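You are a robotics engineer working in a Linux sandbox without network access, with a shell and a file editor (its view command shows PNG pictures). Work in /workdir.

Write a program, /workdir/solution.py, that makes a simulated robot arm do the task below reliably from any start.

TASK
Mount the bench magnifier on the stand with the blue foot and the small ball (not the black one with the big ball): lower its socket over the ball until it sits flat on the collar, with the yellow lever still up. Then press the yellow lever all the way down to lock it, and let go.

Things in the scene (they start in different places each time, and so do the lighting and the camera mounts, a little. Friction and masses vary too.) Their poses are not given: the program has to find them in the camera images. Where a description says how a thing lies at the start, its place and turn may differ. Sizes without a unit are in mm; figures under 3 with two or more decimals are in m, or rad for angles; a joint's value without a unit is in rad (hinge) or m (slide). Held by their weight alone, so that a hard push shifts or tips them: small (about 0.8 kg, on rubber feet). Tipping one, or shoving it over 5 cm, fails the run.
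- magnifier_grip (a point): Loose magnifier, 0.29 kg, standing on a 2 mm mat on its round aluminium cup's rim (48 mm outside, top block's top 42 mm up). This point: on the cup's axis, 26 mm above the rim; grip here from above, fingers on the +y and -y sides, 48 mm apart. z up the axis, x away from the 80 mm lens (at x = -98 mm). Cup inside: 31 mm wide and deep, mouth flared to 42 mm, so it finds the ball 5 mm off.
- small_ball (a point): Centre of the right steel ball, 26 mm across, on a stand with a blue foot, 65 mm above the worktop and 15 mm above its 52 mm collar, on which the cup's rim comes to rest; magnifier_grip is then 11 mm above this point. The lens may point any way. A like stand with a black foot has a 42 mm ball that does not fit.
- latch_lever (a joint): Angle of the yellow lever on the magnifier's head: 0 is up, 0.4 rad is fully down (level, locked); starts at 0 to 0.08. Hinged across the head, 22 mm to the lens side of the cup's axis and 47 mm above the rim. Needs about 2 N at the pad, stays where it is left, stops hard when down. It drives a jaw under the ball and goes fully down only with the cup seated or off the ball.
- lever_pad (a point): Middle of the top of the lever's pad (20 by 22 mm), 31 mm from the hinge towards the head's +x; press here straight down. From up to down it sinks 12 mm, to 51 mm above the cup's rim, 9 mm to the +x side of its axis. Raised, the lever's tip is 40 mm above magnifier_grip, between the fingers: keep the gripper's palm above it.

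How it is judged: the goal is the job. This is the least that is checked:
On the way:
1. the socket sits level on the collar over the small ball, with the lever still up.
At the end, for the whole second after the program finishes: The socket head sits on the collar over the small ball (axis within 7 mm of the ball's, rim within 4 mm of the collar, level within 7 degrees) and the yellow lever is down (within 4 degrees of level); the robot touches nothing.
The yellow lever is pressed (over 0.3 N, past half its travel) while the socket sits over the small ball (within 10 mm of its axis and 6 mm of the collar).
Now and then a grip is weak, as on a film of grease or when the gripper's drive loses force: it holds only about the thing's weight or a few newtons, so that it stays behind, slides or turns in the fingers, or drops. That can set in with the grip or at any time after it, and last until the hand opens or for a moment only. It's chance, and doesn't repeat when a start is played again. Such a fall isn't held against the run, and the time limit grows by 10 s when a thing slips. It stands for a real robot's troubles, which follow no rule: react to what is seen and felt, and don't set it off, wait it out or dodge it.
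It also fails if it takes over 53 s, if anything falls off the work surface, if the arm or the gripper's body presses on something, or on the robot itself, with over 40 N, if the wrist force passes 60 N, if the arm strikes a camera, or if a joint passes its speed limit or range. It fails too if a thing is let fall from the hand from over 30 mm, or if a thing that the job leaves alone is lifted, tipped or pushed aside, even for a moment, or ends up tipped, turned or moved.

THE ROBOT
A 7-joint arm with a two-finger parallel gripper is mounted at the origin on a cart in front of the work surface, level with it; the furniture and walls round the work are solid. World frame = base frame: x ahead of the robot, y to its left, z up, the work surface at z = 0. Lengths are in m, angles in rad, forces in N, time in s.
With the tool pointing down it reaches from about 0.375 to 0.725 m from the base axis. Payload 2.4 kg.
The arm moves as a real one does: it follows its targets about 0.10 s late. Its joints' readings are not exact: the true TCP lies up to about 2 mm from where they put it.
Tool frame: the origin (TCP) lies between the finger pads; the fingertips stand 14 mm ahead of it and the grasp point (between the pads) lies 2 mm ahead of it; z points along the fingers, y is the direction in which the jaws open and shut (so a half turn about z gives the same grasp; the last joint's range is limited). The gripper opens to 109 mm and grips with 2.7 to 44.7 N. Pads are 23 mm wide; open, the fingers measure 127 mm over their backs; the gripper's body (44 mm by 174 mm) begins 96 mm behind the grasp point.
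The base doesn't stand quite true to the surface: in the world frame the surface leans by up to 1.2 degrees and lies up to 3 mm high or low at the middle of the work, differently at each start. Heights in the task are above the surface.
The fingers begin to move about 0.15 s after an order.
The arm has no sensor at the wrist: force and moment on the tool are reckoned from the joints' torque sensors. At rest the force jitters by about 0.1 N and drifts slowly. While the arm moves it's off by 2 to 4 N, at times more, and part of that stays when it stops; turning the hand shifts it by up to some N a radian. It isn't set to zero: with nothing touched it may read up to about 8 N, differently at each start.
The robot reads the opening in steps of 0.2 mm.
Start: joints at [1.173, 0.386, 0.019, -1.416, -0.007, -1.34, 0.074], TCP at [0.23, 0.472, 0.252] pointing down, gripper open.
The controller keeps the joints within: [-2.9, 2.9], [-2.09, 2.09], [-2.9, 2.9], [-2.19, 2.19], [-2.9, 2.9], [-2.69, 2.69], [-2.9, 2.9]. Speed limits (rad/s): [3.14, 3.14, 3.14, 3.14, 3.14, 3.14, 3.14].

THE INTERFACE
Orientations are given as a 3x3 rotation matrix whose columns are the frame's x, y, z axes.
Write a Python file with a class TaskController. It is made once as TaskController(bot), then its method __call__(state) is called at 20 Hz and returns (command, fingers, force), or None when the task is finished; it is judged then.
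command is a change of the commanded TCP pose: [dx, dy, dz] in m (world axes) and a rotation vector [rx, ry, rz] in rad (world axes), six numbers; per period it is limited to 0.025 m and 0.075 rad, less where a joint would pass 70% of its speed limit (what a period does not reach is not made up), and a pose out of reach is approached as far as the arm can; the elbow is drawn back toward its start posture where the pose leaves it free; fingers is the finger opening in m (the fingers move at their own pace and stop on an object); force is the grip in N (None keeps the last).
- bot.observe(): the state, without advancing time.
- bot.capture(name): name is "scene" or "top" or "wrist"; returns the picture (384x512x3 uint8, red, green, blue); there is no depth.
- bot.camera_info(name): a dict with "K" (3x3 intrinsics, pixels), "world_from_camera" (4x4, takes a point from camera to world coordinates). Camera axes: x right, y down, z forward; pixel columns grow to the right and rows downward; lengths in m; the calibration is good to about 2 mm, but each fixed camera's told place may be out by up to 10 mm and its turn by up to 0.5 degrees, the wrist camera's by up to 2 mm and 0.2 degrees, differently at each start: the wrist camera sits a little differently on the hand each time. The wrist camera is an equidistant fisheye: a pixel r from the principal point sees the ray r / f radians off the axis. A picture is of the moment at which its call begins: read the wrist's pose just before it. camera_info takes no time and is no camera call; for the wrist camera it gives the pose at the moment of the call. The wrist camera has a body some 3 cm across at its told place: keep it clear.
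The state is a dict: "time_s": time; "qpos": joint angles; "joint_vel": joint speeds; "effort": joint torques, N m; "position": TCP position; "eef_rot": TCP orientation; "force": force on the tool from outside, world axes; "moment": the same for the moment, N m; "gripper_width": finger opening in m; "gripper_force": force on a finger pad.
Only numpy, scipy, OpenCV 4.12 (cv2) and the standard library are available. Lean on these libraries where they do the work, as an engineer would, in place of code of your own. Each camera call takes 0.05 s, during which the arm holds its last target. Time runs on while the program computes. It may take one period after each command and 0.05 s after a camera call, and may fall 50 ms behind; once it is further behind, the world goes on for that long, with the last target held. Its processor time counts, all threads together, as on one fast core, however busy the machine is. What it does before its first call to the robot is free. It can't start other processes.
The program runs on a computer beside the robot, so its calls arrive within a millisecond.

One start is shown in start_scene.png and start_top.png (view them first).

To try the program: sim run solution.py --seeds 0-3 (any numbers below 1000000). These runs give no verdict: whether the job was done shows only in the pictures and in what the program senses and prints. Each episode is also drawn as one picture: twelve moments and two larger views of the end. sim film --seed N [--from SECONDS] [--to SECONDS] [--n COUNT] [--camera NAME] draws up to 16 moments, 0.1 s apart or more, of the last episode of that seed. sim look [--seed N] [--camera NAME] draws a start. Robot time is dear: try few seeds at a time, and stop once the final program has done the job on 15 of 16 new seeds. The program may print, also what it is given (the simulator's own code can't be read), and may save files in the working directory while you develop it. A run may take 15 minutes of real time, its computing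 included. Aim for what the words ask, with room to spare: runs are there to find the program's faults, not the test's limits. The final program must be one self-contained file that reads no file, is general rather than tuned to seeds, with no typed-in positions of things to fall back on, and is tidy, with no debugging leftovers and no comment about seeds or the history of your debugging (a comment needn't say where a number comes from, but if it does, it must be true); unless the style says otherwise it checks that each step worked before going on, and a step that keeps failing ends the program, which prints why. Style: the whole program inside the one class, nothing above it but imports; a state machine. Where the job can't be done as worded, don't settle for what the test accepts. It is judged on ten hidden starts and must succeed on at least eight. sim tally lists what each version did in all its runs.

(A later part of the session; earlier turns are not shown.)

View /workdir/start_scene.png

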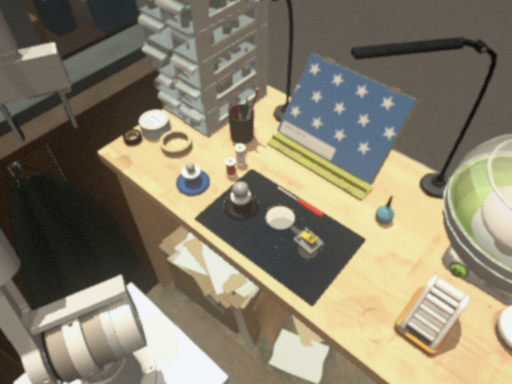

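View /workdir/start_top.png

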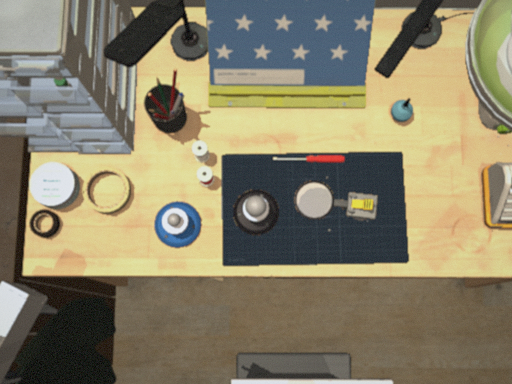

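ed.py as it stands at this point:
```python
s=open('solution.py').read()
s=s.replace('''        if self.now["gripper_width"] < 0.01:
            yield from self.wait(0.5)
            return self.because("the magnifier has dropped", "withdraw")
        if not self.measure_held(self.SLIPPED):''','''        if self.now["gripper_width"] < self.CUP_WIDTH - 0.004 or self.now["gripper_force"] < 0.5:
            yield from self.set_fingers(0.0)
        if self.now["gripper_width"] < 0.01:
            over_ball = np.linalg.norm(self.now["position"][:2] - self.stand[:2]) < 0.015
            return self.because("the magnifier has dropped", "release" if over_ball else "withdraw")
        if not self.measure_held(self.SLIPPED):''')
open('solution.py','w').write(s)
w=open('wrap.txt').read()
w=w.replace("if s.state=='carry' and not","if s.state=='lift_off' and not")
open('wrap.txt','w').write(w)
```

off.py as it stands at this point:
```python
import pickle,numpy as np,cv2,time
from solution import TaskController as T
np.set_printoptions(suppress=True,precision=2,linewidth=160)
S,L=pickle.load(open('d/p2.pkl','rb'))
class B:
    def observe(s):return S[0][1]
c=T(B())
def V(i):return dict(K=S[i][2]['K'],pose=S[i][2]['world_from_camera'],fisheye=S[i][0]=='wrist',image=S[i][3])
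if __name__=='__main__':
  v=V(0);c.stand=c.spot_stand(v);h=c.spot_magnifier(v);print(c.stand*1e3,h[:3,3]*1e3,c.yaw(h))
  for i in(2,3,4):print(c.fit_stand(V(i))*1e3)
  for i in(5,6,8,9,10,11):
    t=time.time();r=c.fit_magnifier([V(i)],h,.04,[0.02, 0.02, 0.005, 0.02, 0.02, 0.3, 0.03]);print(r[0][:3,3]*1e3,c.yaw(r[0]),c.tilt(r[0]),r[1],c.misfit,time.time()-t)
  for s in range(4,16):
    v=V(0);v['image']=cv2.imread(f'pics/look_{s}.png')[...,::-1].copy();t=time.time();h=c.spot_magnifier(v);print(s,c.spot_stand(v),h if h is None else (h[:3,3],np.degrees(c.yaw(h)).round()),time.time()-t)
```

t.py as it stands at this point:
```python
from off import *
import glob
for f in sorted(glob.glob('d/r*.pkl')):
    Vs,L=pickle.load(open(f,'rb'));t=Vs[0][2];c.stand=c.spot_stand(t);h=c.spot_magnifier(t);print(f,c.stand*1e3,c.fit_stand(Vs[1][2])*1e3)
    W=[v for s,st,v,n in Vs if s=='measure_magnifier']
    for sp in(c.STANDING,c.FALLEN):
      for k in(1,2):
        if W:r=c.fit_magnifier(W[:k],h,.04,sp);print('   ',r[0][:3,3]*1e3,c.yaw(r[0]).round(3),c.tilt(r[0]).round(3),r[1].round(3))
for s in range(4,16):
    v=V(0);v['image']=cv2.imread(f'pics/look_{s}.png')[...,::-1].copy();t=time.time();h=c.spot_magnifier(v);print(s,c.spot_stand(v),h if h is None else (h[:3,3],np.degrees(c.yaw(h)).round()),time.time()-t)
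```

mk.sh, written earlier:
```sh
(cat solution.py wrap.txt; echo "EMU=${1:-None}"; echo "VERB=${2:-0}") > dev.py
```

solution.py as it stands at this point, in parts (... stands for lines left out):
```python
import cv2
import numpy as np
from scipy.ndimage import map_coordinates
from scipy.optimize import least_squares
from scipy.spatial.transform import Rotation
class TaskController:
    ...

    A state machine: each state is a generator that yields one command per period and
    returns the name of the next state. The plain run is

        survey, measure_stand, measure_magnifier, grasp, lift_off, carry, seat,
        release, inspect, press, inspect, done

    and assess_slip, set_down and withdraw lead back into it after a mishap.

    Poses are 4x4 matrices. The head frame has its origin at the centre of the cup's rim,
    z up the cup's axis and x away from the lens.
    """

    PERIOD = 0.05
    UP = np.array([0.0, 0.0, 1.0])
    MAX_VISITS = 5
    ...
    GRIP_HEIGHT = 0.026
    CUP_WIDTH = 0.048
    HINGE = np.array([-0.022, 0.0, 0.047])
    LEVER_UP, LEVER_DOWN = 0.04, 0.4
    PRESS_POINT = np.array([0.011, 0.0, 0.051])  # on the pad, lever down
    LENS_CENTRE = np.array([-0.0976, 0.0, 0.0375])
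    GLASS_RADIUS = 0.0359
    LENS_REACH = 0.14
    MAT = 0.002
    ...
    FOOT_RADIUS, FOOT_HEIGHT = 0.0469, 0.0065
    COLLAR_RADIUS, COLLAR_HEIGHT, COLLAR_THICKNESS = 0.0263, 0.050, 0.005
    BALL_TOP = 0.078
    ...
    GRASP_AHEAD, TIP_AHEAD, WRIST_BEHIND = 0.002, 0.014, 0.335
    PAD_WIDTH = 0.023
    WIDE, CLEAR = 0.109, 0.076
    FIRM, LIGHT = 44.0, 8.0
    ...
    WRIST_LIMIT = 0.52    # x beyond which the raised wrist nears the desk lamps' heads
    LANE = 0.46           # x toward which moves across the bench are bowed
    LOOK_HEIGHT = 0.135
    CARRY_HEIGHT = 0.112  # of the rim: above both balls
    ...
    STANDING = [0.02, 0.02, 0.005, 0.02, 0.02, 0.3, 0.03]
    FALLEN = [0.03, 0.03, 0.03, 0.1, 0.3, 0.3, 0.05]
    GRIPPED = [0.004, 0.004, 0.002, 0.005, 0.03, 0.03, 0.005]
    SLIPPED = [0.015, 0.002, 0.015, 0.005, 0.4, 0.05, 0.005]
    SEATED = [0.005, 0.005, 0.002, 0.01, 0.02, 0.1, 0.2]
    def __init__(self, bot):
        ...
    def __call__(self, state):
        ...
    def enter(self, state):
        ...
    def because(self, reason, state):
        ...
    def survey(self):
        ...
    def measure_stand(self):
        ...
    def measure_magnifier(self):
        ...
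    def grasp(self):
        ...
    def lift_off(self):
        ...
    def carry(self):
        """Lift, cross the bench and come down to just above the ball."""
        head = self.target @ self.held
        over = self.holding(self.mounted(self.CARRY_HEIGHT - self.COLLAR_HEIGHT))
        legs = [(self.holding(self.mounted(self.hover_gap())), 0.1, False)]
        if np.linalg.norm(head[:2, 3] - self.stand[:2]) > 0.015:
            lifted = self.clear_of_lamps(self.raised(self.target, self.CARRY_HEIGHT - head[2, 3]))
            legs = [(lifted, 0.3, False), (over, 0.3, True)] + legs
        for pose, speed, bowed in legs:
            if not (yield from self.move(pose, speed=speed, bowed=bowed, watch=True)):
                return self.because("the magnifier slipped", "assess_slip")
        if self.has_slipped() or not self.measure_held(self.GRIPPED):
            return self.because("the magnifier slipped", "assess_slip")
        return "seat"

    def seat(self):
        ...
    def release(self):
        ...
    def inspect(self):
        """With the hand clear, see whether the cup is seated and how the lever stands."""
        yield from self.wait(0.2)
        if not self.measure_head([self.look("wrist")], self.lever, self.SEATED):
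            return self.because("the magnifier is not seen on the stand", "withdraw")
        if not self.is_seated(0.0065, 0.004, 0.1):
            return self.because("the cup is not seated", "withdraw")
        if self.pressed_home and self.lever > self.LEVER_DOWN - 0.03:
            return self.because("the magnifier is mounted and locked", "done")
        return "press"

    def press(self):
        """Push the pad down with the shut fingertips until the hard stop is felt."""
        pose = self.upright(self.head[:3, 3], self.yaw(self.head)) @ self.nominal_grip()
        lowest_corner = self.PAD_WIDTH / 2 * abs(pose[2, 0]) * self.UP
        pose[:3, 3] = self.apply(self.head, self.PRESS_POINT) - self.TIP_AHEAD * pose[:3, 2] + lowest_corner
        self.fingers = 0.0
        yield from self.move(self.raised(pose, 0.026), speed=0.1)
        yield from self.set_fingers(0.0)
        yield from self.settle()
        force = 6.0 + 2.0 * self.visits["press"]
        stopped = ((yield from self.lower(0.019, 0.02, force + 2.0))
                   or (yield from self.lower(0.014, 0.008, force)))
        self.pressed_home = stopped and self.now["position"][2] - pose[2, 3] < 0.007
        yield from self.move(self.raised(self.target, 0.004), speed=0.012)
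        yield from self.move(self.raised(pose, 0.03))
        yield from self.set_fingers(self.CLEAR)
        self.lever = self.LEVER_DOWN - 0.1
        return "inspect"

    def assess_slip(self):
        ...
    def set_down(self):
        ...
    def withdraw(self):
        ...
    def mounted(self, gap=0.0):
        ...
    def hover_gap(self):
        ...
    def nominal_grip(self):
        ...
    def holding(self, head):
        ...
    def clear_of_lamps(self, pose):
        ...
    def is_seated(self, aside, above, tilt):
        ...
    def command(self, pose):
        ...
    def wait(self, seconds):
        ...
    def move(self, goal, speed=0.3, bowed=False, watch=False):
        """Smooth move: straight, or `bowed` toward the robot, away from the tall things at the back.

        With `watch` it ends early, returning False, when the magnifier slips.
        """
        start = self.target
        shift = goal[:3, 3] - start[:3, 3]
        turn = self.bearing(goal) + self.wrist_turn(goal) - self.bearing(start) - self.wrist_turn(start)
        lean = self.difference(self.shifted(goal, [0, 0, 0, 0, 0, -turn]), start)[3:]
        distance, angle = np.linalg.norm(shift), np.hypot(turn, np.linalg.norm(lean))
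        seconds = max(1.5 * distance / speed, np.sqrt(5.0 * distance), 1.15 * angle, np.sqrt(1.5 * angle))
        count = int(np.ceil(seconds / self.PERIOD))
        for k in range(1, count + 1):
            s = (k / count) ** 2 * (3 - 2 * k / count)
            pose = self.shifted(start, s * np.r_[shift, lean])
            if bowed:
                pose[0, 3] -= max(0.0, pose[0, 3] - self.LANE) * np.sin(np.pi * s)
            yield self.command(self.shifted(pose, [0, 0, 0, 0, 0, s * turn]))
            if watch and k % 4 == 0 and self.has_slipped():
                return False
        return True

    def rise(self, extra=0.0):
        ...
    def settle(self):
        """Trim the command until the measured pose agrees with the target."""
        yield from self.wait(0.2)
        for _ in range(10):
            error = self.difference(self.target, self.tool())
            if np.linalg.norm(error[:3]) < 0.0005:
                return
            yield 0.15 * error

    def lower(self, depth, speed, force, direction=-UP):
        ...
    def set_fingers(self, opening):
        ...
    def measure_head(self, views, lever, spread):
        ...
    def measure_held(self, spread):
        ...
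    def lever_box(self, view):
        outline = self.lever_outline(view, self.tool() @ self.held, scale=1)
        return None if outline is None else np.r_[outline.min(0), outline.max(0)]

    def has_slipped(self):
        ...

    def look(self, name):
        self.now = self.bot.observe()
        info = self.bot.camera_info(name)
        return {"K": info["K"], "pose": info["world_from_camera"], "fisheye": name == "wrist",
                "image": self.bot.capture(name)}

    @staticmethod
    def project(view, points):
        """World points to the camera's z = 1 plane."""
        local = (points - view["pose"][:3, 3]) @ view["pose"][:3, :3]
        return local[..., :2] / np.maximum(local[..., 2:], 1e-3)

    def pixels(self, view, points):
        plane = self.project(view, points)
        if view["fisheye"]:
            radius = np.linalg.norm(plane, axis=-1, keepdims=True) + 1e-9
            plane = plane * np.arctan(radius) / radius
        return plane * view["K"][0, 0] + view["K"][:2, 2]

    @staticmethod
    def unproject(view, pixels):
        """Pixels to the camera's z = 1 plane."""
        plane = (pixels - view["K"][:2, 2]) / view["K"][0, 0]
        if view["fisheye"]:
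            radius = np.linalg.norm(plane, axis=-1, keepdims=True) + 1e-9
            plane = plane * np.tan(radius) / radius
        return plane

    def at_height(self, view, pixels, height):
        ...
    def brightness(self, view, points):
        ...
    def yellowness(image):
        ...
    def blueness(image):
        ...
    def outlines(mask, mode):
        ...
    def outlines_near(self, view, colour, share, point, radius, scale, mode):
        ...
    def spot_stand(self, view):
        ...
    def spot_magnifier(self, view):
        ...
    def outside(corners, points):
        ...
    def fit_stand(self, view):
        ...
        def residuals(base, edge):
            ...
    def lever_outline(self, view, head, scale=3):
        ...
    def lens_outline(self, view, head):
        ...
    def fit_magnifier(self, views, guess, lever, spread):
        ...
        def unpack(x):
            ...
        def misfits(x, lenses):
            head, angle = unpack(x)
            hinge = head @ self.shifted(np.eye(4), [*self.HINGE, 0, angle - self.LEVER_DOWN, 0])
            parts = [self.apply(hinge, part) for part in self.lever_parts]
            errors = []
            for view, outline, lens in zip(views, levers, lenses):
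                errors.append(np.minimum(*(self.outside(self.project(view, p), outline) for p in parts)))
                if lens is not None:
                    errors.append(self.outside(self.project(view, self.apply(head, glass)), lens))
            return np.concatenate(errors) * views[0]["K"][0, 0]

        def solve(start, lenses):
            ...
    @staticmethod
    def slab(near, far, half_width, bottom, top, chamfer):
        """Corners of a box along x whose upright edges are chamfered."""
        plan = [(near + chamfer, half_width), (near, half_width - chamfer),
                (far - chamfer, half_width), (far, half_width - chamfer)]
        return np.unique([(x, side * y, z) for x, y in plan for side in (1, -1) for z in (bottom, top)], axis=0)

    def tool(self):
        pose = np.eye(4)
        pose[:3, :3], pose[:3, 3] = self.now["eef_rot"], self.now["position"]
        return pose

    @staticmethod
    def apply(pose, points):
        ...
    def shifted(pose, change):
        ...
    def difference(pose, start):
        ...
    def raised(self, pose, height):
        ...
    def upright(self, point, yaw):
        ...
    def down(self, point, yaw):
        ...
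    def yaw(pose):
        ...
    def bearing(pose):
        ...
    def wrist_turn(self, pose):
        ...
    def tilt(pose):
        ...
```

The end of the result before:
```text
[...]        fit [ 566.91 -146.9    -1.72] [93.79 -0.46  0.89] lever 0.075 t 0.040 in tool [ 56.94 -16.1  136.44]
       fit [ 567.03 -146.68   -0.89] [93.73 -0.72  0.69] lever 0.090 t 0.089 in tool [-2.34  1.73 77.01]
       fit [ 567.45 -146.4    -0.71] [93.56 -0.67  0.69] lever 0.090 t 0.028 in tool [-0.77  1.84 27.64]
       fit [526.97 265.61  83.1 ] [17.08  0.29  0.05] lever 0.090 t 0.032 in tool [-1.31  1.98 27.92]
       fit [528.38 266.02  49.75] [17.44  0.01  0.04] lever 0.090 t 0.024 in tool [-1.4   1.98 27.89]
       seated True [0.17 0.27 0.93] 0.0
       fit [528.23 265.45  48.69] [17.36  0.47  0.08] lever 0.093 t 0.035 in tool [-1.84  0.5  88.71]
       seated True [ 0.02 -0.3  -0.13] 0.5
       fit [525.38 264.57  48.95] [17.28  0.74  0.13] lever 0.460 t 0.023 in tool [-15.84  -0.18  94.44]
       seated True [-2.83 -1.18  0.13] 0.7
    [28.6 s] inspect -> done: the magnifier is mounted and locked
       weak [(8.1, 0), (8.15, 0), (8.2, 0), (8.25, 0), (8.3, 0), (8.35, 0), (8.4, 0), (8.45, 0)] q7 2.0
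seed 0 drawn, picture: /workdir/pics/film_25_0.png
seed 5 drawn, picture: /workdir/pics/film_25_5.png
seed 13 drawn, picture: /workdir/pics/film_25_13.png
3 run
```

```bash
cd /workdir; cat > ed.py <<'E'
s=open('solution.py').read()
a=s.index('        if not self.measure_head([self.look("wrist")], self.lever, self.SEATED):');b=s.index('    def press(self)')
s=s[:a]+'''        if not self.measure_head([self.look("wrist")], self.lever, self.SEATED):
            return self.because("the magnifier is not seen on the stand", "inspect" if self.pressed_home else "withdraw")
        locked = self.pressed_home and self.lever > self.LEVER_DOWN - 0.03
        if not self.is_seated(0.0065, 0.005, 0.1):
            if locked:
                return self.because("giving up, the lever is down but the cup is not seen seated", "done")
            return self.because("the cup is not seated", "withdraw")
        return self.because("the magnifier is mounted and locked", "done") if locked else "press"

'''+s[b:]
s=s.replace('''        turn = self.bearing(goal) + self.wrist_turn(goal) - self.bearing(start) - self.wrist_turn(start)
''','''        twist = self.wrist_turn(goal) - self.wrist_turn(start)
        turn = twist + self.bearing(goal) - self.bearing(start)
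''')
s=s.replace("1.15 * angle, np.sqrt(1.5 * angle))","1.15 * angle, np.sqrt(1.5 * angle),\n                      1.1 * abs(twist))")
s=s.replace('''        for _ in range(10):
            error = self.difference(self.target, self.tool())
            if np.linalg.norm(error[:3]) < 0.0005:
''','''        for k in range(30):
            error = self.difference(self.target, self.tool())
            if np.linalg.norm(error[:3]) < (0.0005 if k < 10 else 0.0015):
''')
open('solution.py','w').write(s)
E
python3 ed.py; cat > turn.txt <<'E'
Rec=TaskController
class TaskController(Rec):
    extra=0
    def nominal_grip(s):
        g=super().nominal_grip()
        if s.extra:
            P=np.eye(4);P[2,3]=.026;g=s.shifted(P,[0,0,0,0,s.extra,0])@np.linalg.inv(P)@g
        return g
    def grasp(s):
        if s.visits['grasp']==1:
            s.extra=TURN[s.id];yield from s.move(s.raised(s.head@s.nominal_grip(),.05))
            s.GRIPPED=s.GRIPPED
        return (yield from super().grasp())
    def lift_off(s):
        if not s.extra: return (yield from super().lift_off())
        yield from s.move(s.raised(s.target,.06));true=s.held;s.extra=0
        yield from s.move(s.clear_of_lamps(s.raised(s.head@s.nominal_grip(),.112)))
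        print('   true in tool',true[:3,3]*1e3,np.degrees(s.tilt(s.nominal_grip()@true)))
        s.held=np.linalg.inv(s.nominal_grip());s.visits['carry']=1
        return 'assess_slip'
E
sh mk.sh; cat turn.txt >> dev.py; echo "TURN={6092:.22,8034:.65,3248:.4}" >> dev.py; sim run dev.py --seeds 0,9,12
```

```text
seed 0: ran (35.5 s)
  peaks (forces smoothed over 0.04 s; joint_speed as a share of its limit): {'wrist_N': 11.07, 'joint_speed': 0.3}
  printed:
    rec 6092
       stand [445.06 277.7    0.  ] [436.48 275.6    3.6 ] 0.02
       true in tool [ 5.22  1.54 26.61] 12.203332054449795
       fit none 0
    [ 8.6 s] assess_slip -> set_down: it has swung out of sight
       fit [472.03 -28.28   1.58] [9.17 0.05 0.09] lever 0.050 t 0.040 in tool [ 62.79   2.04 134.  ]
       fit [472.08 -28.06   2.1 ] [ 9.25 -0.18  0.26] lever 0.076 t 0.052 in tool [ 0.   -0.18 77.9 ]
       fit [472.92 -29.66   2.69] [ 8.98 -0.58  0.28] lever 0.076 t 0.036 in tool [ 0.83  1.51 27.46]
       fit [436.46 275.43  88.7 ] [16.99  0.32  0.01] lever 0.076 t 0.024 in tool [ 0.73  1.52 27.19]
       fit [437.19 276.06  54.28] [17.25 -0.33  0.04] lever 0.076 t 0.016 in tool [ 0.8   1.5  27.18]
       seated True [0.7  0.46 0.68] 0.3
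       fit [436.73 275.59  53.49] [17.37 -0.19  0.07] lever 0.080 t 0.040 in tool [-0.44  0.77 89.07]
       seated True [ 0.25 -0.01 -0.11] 0.2
       fit [434.2  274.56  54.58] [17.51  0.16  0.07] lever 0.428 t 0.031 in tool [-13.05   0.35  93.85]
       seated True [-2.29 -1.04  0.99] 0.2
    [34.1 s] inspect -> done: the magnifier is mounted and locked
       weak [] q7 0.36
seed 9: stopped at 14.37 s: the arm or the gripper's body pressed on something with over 40 N (arm wrist1 on drawer_tower_c3) (14.37 s)
  peaks (forces smoothed over 0.04 s; joint_speed as a share of its limit): {'wrist_N': 5.79, 'joint_speed': 0.42}
  printed:
    rec 8034
       stand [586.04 261.07   0.  ] [575.5  257.67  -5.91] 0.026
       fit none 0
    [ 8.4 s] grasp -> withdraw: the magnifier is not seen in the hand
seed 12: ran (37.15 s)
  peaks (forces smoothed over 0.04 s; joint_speed as a share of its limit): {'wrist_N': 11.68, 'joint_speed': 0.39}
  printed:
    rec 3248
       stand [563.95 305.35   0.  ] [561.39 301.12  -2.02] 0.011
       true in tool [-6.54  0.18 26.68] 22.443809268570153
       fit [468.65 -66.09 119.11] [-162.25  -22.2     0.09] lever 0.049 t 0.072 in tool [-6.4   0.2  27.51]
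    [12.1 s] assess_slip -> set_down: it has slid 1 mm and turned 22 degrees
       fit [473.34 -64.13   7.86] [-163.04   -2.69   -0.3 ] lever 0.049 t 0.040 in tool [-22.52  -0.06 127.84]
       fit [474.16 -64.26   5.13] [-162.89   -1.22   -0.03] lever 0.063 t 0.056 in tool [12.72  0.52 79.81]
       fit [474.54 -64.21   4.19] [-162.97   -0.7    -0.02] lever 0.063 t 0.044 in tool [ 3.64  0.24 28.77]
       fit [561.45 301.12  83.34] [ 0.05 -0.37  0.  ] lever 0.063 t 0.044 in tool [ 3.56  0.27 28.33]
       fit [561.29 301.15  51.13] [-0.04 -0.11  0.03] lever 0.063 t 0.032 in tool [ 3.48  0.29 28.31]
       seated True [-0.11  0.02  3.16] 0.1
       fit [561.83 301.72  49.08] [ 1.1  -1.3  -0.06] lever -0.010 t 0.051 in tool [10.14  0.42 86.32]
       seated True [0.44 0.6  1.11] 1.3
       fit [558.13 301.52  49.06] [-0.82 -1.57 -0.03] lever 0.432 t 0.024 in tool [24.11 -0.42 95.2 ]
       seated True [-3.26  0.4   1.09] 1.6
    [35.8 s] inspect -> done: the magnifier is mounted and locked
       weak [] q7 2.54
seed 0 drawn, picture: /workdir/pics/film_28_0.png
seed 9 drawn, picture: /workdir/pics/film_28_9.png
seed 12 drawn, picture: /workdir/pics/film_28_12.png
3 run
```

View /workdir/pics/film_28_9.png

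```bash
cd /workdir; cat > t.py <<'E'
from off import *
O=[]
for n,ss in((6092,('grasp','assess_slip')),(3248,('assess_slip',))):
  Vs,L=pickle.load(open(f'd/r{n}.pkl','rb'))
  for s,st,v,nm in Vs:
    if s in ss:O.append(cv2.resize(v['image'][128:,128:384,::-1],None,fx=2,fy=2))
cv2.imwrite('d/m.png',np.hstack(O))
E
python3 t.py
```

View /workdir/d/m.png

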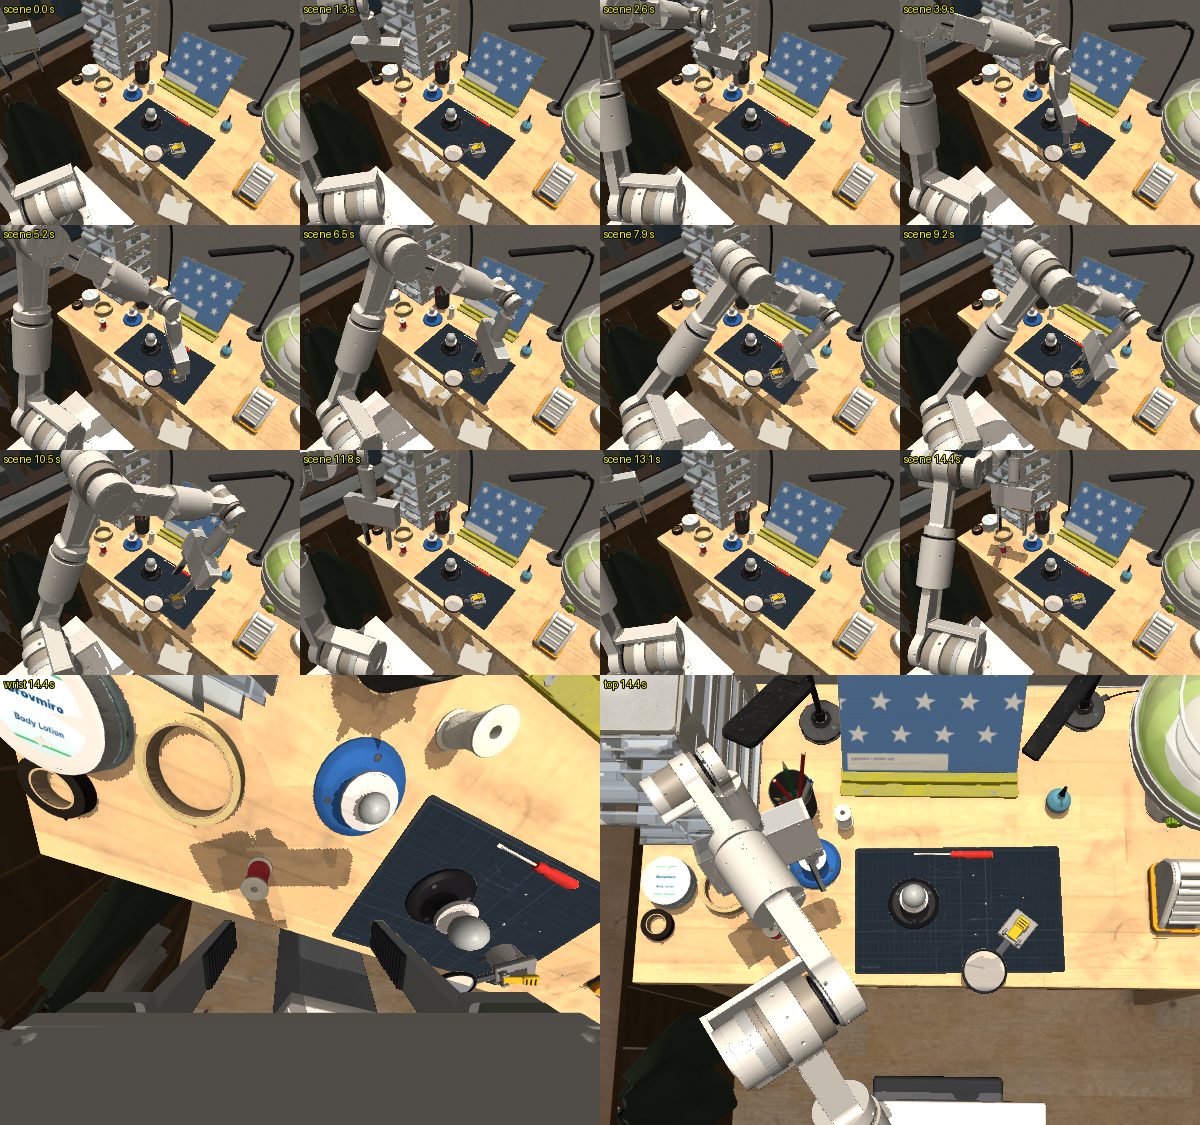

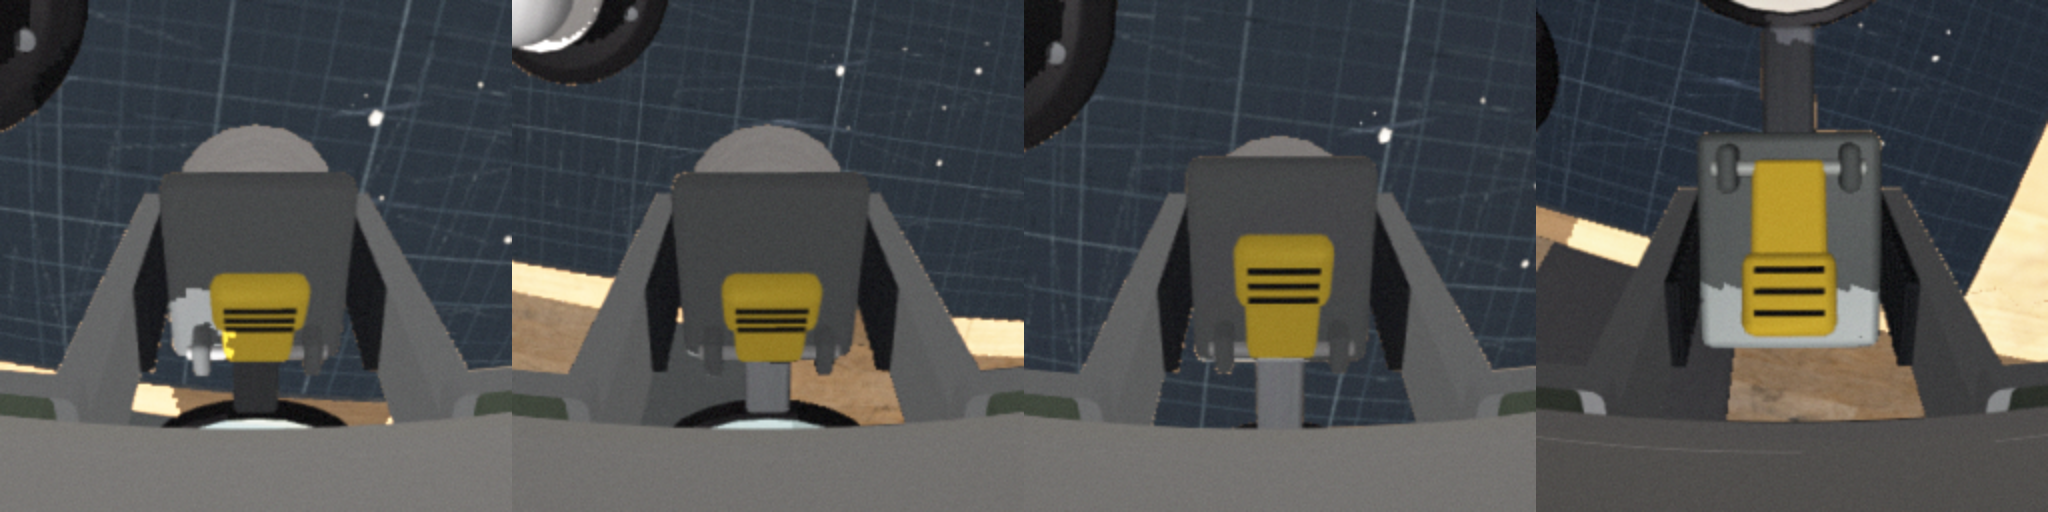

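```bash
cd /workdir; cat > ed.py <<'E'
s=open('solution.py').read()
s=s.replace('''                errors.append(np.minimum(*(self.outside(self.project(view, p), outline) for p in parts)))
''','''                shank, pad = (self.project(view, part) for part in parts)
                errors.append(np.minimum(self.outside(shank, outline), self.outside(pad, outline)))
                errors.append(np.repeat(self.bounds(np.vstack([shank, pad])) - self.bounds(outline), 4))
''')
s=s.replace("np.r_[outline.min(0), outline.max(0)]","self.bounds(outline)")
s=s.replace('''    def tool(self):''','''    @staticmethod
    def bounds(points):
        return np.concatenate([points.min(0), points.max(0)])

    def tool(self):''')
open('solution.py','w').write(s)
E
python3 ed.py; cat > t.py <<'E'
from off import *
from scipy.spatial.transform import Rotation as Ro
for n,rev in((6092,0),(3248,1)):
  Vs,L=pickle.load(open(f'd/r{n}.pkl','rb'));c.reversed=rev;c.stand=c.spot_stand(Vs[0][2])
  for s,st,v,nm in Vs:
    if s in('assess_slip','grasp','seat'):
      c.now=st
      for dz in(0,.01):
        g=c.raised(c.tool()@np.linalg.inv(c.nominal_grip()),dz);t=time.time()
        r=c.fit_magnifier([v],g,.07 if not rev else .05,c.SLIPPED)
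        if r is None:print(s,None);continue
        h=np.linalg.inv(c.tool())@r[0];print(n,s,h[:3,3]*1e3,Ro.from_matrix((c.nominal_grip()@h)[:3,:3]).as_rotvec(degrees=True),round(time.time()-t,2))
  for s,st,v,nm in Vs:
    if s=='inspect':
      c.stand=c.fit_stand(Vs[1][2])
      for l in(.04,.3):
        r=c.fit_magnifier([v],c.mounted(),l,c.SEATED);print(s,(r[0][:3,3]-c.mounted()[:3,3])*1e3,r[1].round(3))
E
python3 t.py
```

```text
6092 grasp [ 5.28  1.53 26.35] [  0.04 -11.96  -0.41] 0.07
6092 grasp [ 5.33  1.52 26.28] [  0.04 -11.98  -0.41] 0.05
6092 assess_slip [ 5.82  1.51 25.73] [  0.03 -12.19  -0.33] 0.06
6092 assess_slip [ 5.97  1.5  25.59] [  0.03 -12.26  -0.44] 0.06
6092 grasp [ 1.    1.47 27.03] [ 0.02 -0.28 -0.24] 0.03
6092 grasp [ 1.05  1.47 26.97] [ 0.02 -0.3  -0.24] 0.05
6092 seat [ 0.52  1.47 27.14] [ 0.02  0.22 -0.38] 0.04
6092 seat [ 0.58  1.47 27.08] [ 0.02  0.2  -0.38] 0.04
6092 seat [ 0.66  1.52 27.14] [ 0.02 -0.05 -0.3 ] 0.03
6092 seat [ 0.71  1.52 27.08] [ 0.02 -0.07 -0.3 ] 0.05
6092 seat [ 0.72  1.48 27.08] [ 0.03 -0.06 -0.33] 0.04
6092 seat [ 0.77  1.48 27.02] [ 0.03 -0.09 -0.33] 0.04
inspect [0.37 0.03 0.23] 0.075
inspect [0.37 0.   0.17] 0.079
inspect [-2.2  -1.05  1.07] 0.425
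inspect [-2.23 -1.07  1.06] 0.428
3248 grasp [-6.53  0.21 26.68] [  0.02 -22.82   0.14] 0.08
3248 grasp [-6.52  0.21 26.65] [  0.02 -22.84   0.14] 0.06
3248 assess_slip [-6.41  0.2  27.66] [  0.02 -22.38   0.14] 0.08
3248 assess_slip [-6.41  0.2  27.62] [  0.02 -22.4    0.14] 0.11
3248 grasp [ 3.82  0.23 29.1 ] [ 0.    0.35 -0.01] 0.05
3248 grasp [ 3.82  0.23 29.1 ] [ 0.    0.35 -0.01] 0.04
3248 seat [ 3.63  0.24 28.49] [ 0.01 -0.21  0.  ] 0.03
3248 seat [ 3.62  0.24 28.49] [ 0.01 -0.22  0.01] 0.04
3248 seat [ 3.6   0.27 28.5 ] [-0.   -0.28  0.03] 0.04
3248 seat [ 3.62  0.27 28.5 ] [-0.   -0.25  0.04] 0.04
3248 seat [ 3.61  0.26 28.52] [ 0.   -0.24  0.04] 0.03
3248 seat [ 3.61  0.26 28.53] [ 0.   -0.23  0.04] 0.04
inspect [0.5  0.59 1.31] -0.004
inspect [0.55 0.59 1.51] 0.021
inspect [-3.69  0.41 -0.43] 0.403
inspect [-3.65  0.41 -0.27] 0.408
```

```bash
cd /workdir; cat > ed.py <<'E'
s=open('solution.py').read()
s=s.replace('''        return self.because("the magnifier is mounted and locked", "done") if locked else "press"
''','''        if not locked:
            return "press"
        error = 1000 * (self.head[:3, 3] - self.mounted()[:3, 3])
        return self.because(f"mounted and locked: {np.hypot(*error[:2]):.1f} mm off axis, rim {error[2]:+.1f} mm, "
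                            f"tilt {np.degrees(self.tilt(self.head)):.1f} degrees, lever {self.lever:.2f} rad", "done")
''')
open('solution.py','w').write(s)
E
python3 ed.py; sim run solution.py --seeds 100-105
```

```text
seed 100: ran (25.15 s)
  peaks (forces smoothed over 0.04 s; joint_speed as a share of its limit): {'wrist_N': 13.07, 'joint_speed': 0.42}
  printed:
    [23.8 s] inspect -> done: mounted and locked: 2.9 mm off axis, rim +0.8 mm, tilt 1.2 degrees, lever 0.43 rad
seed 101: ran (23.6 s)
  peaks (forces smoothed over 0.04 s; joint_speed as a share of its limit): {'wrist_N': 10.09, 'joint_speed': 0.28}
  printed:
    [22.2 s] inspect -> done: mounted and locked: 4.3 mm off axis, rim -0.4 mm, tilt 0.5 degrees, lever 0.45 rad
seed 102: ran (22.75 s)
  peaks (forces smoothed over 0.04 s; joint_speed as a share of its limit): {'wrist_N': 10.27, 'joint_speed': 0.4}
  printed:
    [21.4 s] inspect -> done: mounted and locked: 3.3 mm off axis, rim +0.7 mm, tilt 0.3 degrees, lever 0.42 rad
seed 103: ran (24.4 s)
  peaks (forces smoothed over 0.04 s; joint_speed as a share of its limit): {'wrist_N': 11.48, 'joint_speed': 0.28}
  printed:
    [23.1 s] inspect -> done: mounted and locked: 3.3 mm off axis, rim +0.5 mm, tilt 0.2 degrees, lever 0.45 rad
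seed 104: ran (24.1 s)
  peaks (forces smoothed over 0.04 s; joint_speed as a share of its limit): {'wrist_N': 9.15, 'joint_speed': 0.47}
  printed:
    [22.8 s] inspect -> done: mounted and locked: 2.2 mm off axis, rim +1.9 mm, tilt 0.3 degrees, lever 0.44 rad
seed 105: ran (25.95 s)
  peaks (forces smoothed over 0.04 s; joint_speed as a share of its limit): {'wrist_N': 10.72, 'joint_speed': 0.29}
  printed:
    [24.6 s] inspect -> done: mounted and locked: 2.8 mm off axis, rim +0.9 mm, tilt 0.9 degrees, lever 0.44 rad
seed 100 drawn, picture: /workdir/pics/film_34_100.png
seed 101 drawn, picture: /workdir/pics/film_34_101.png
seed 102 drawn, picture: /workdir/pics/film_34_102.png
seed 103 drawn, picture: /workdir/pics/film_34_103.png
seed 104 drawn, picture: /workdir/pics/film_34_104.png
seed 105 drawn, picture: /workdir/pics/film_34_105.png
6 run
```

```bash
cd /workdir; cat > mont.py <<'E'
import cv2,sys,glob,os,numpy as np
O=[]
for s in sys.argv[1:]:
    im=cv2.imread(max(glob.glob(f'pics/film_*_{s}.png'),key=os.path.getmtime))
    z=lambda a:cv2.resize(a,(400,300),interpolation=cv2.INTER_CUBIC)
    O.append(np.hstack([z(im[50:185,60:240]),z(im[500:635,960:1140]),z(im[790:1030,140:460]),z(im[760:1030,660:1020])]))
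cv2.imwrite('d/m.png',np.vstack(O))
E
python3 mont.py 100 101 102 103 104 105
```

View /workdir/d/m.png

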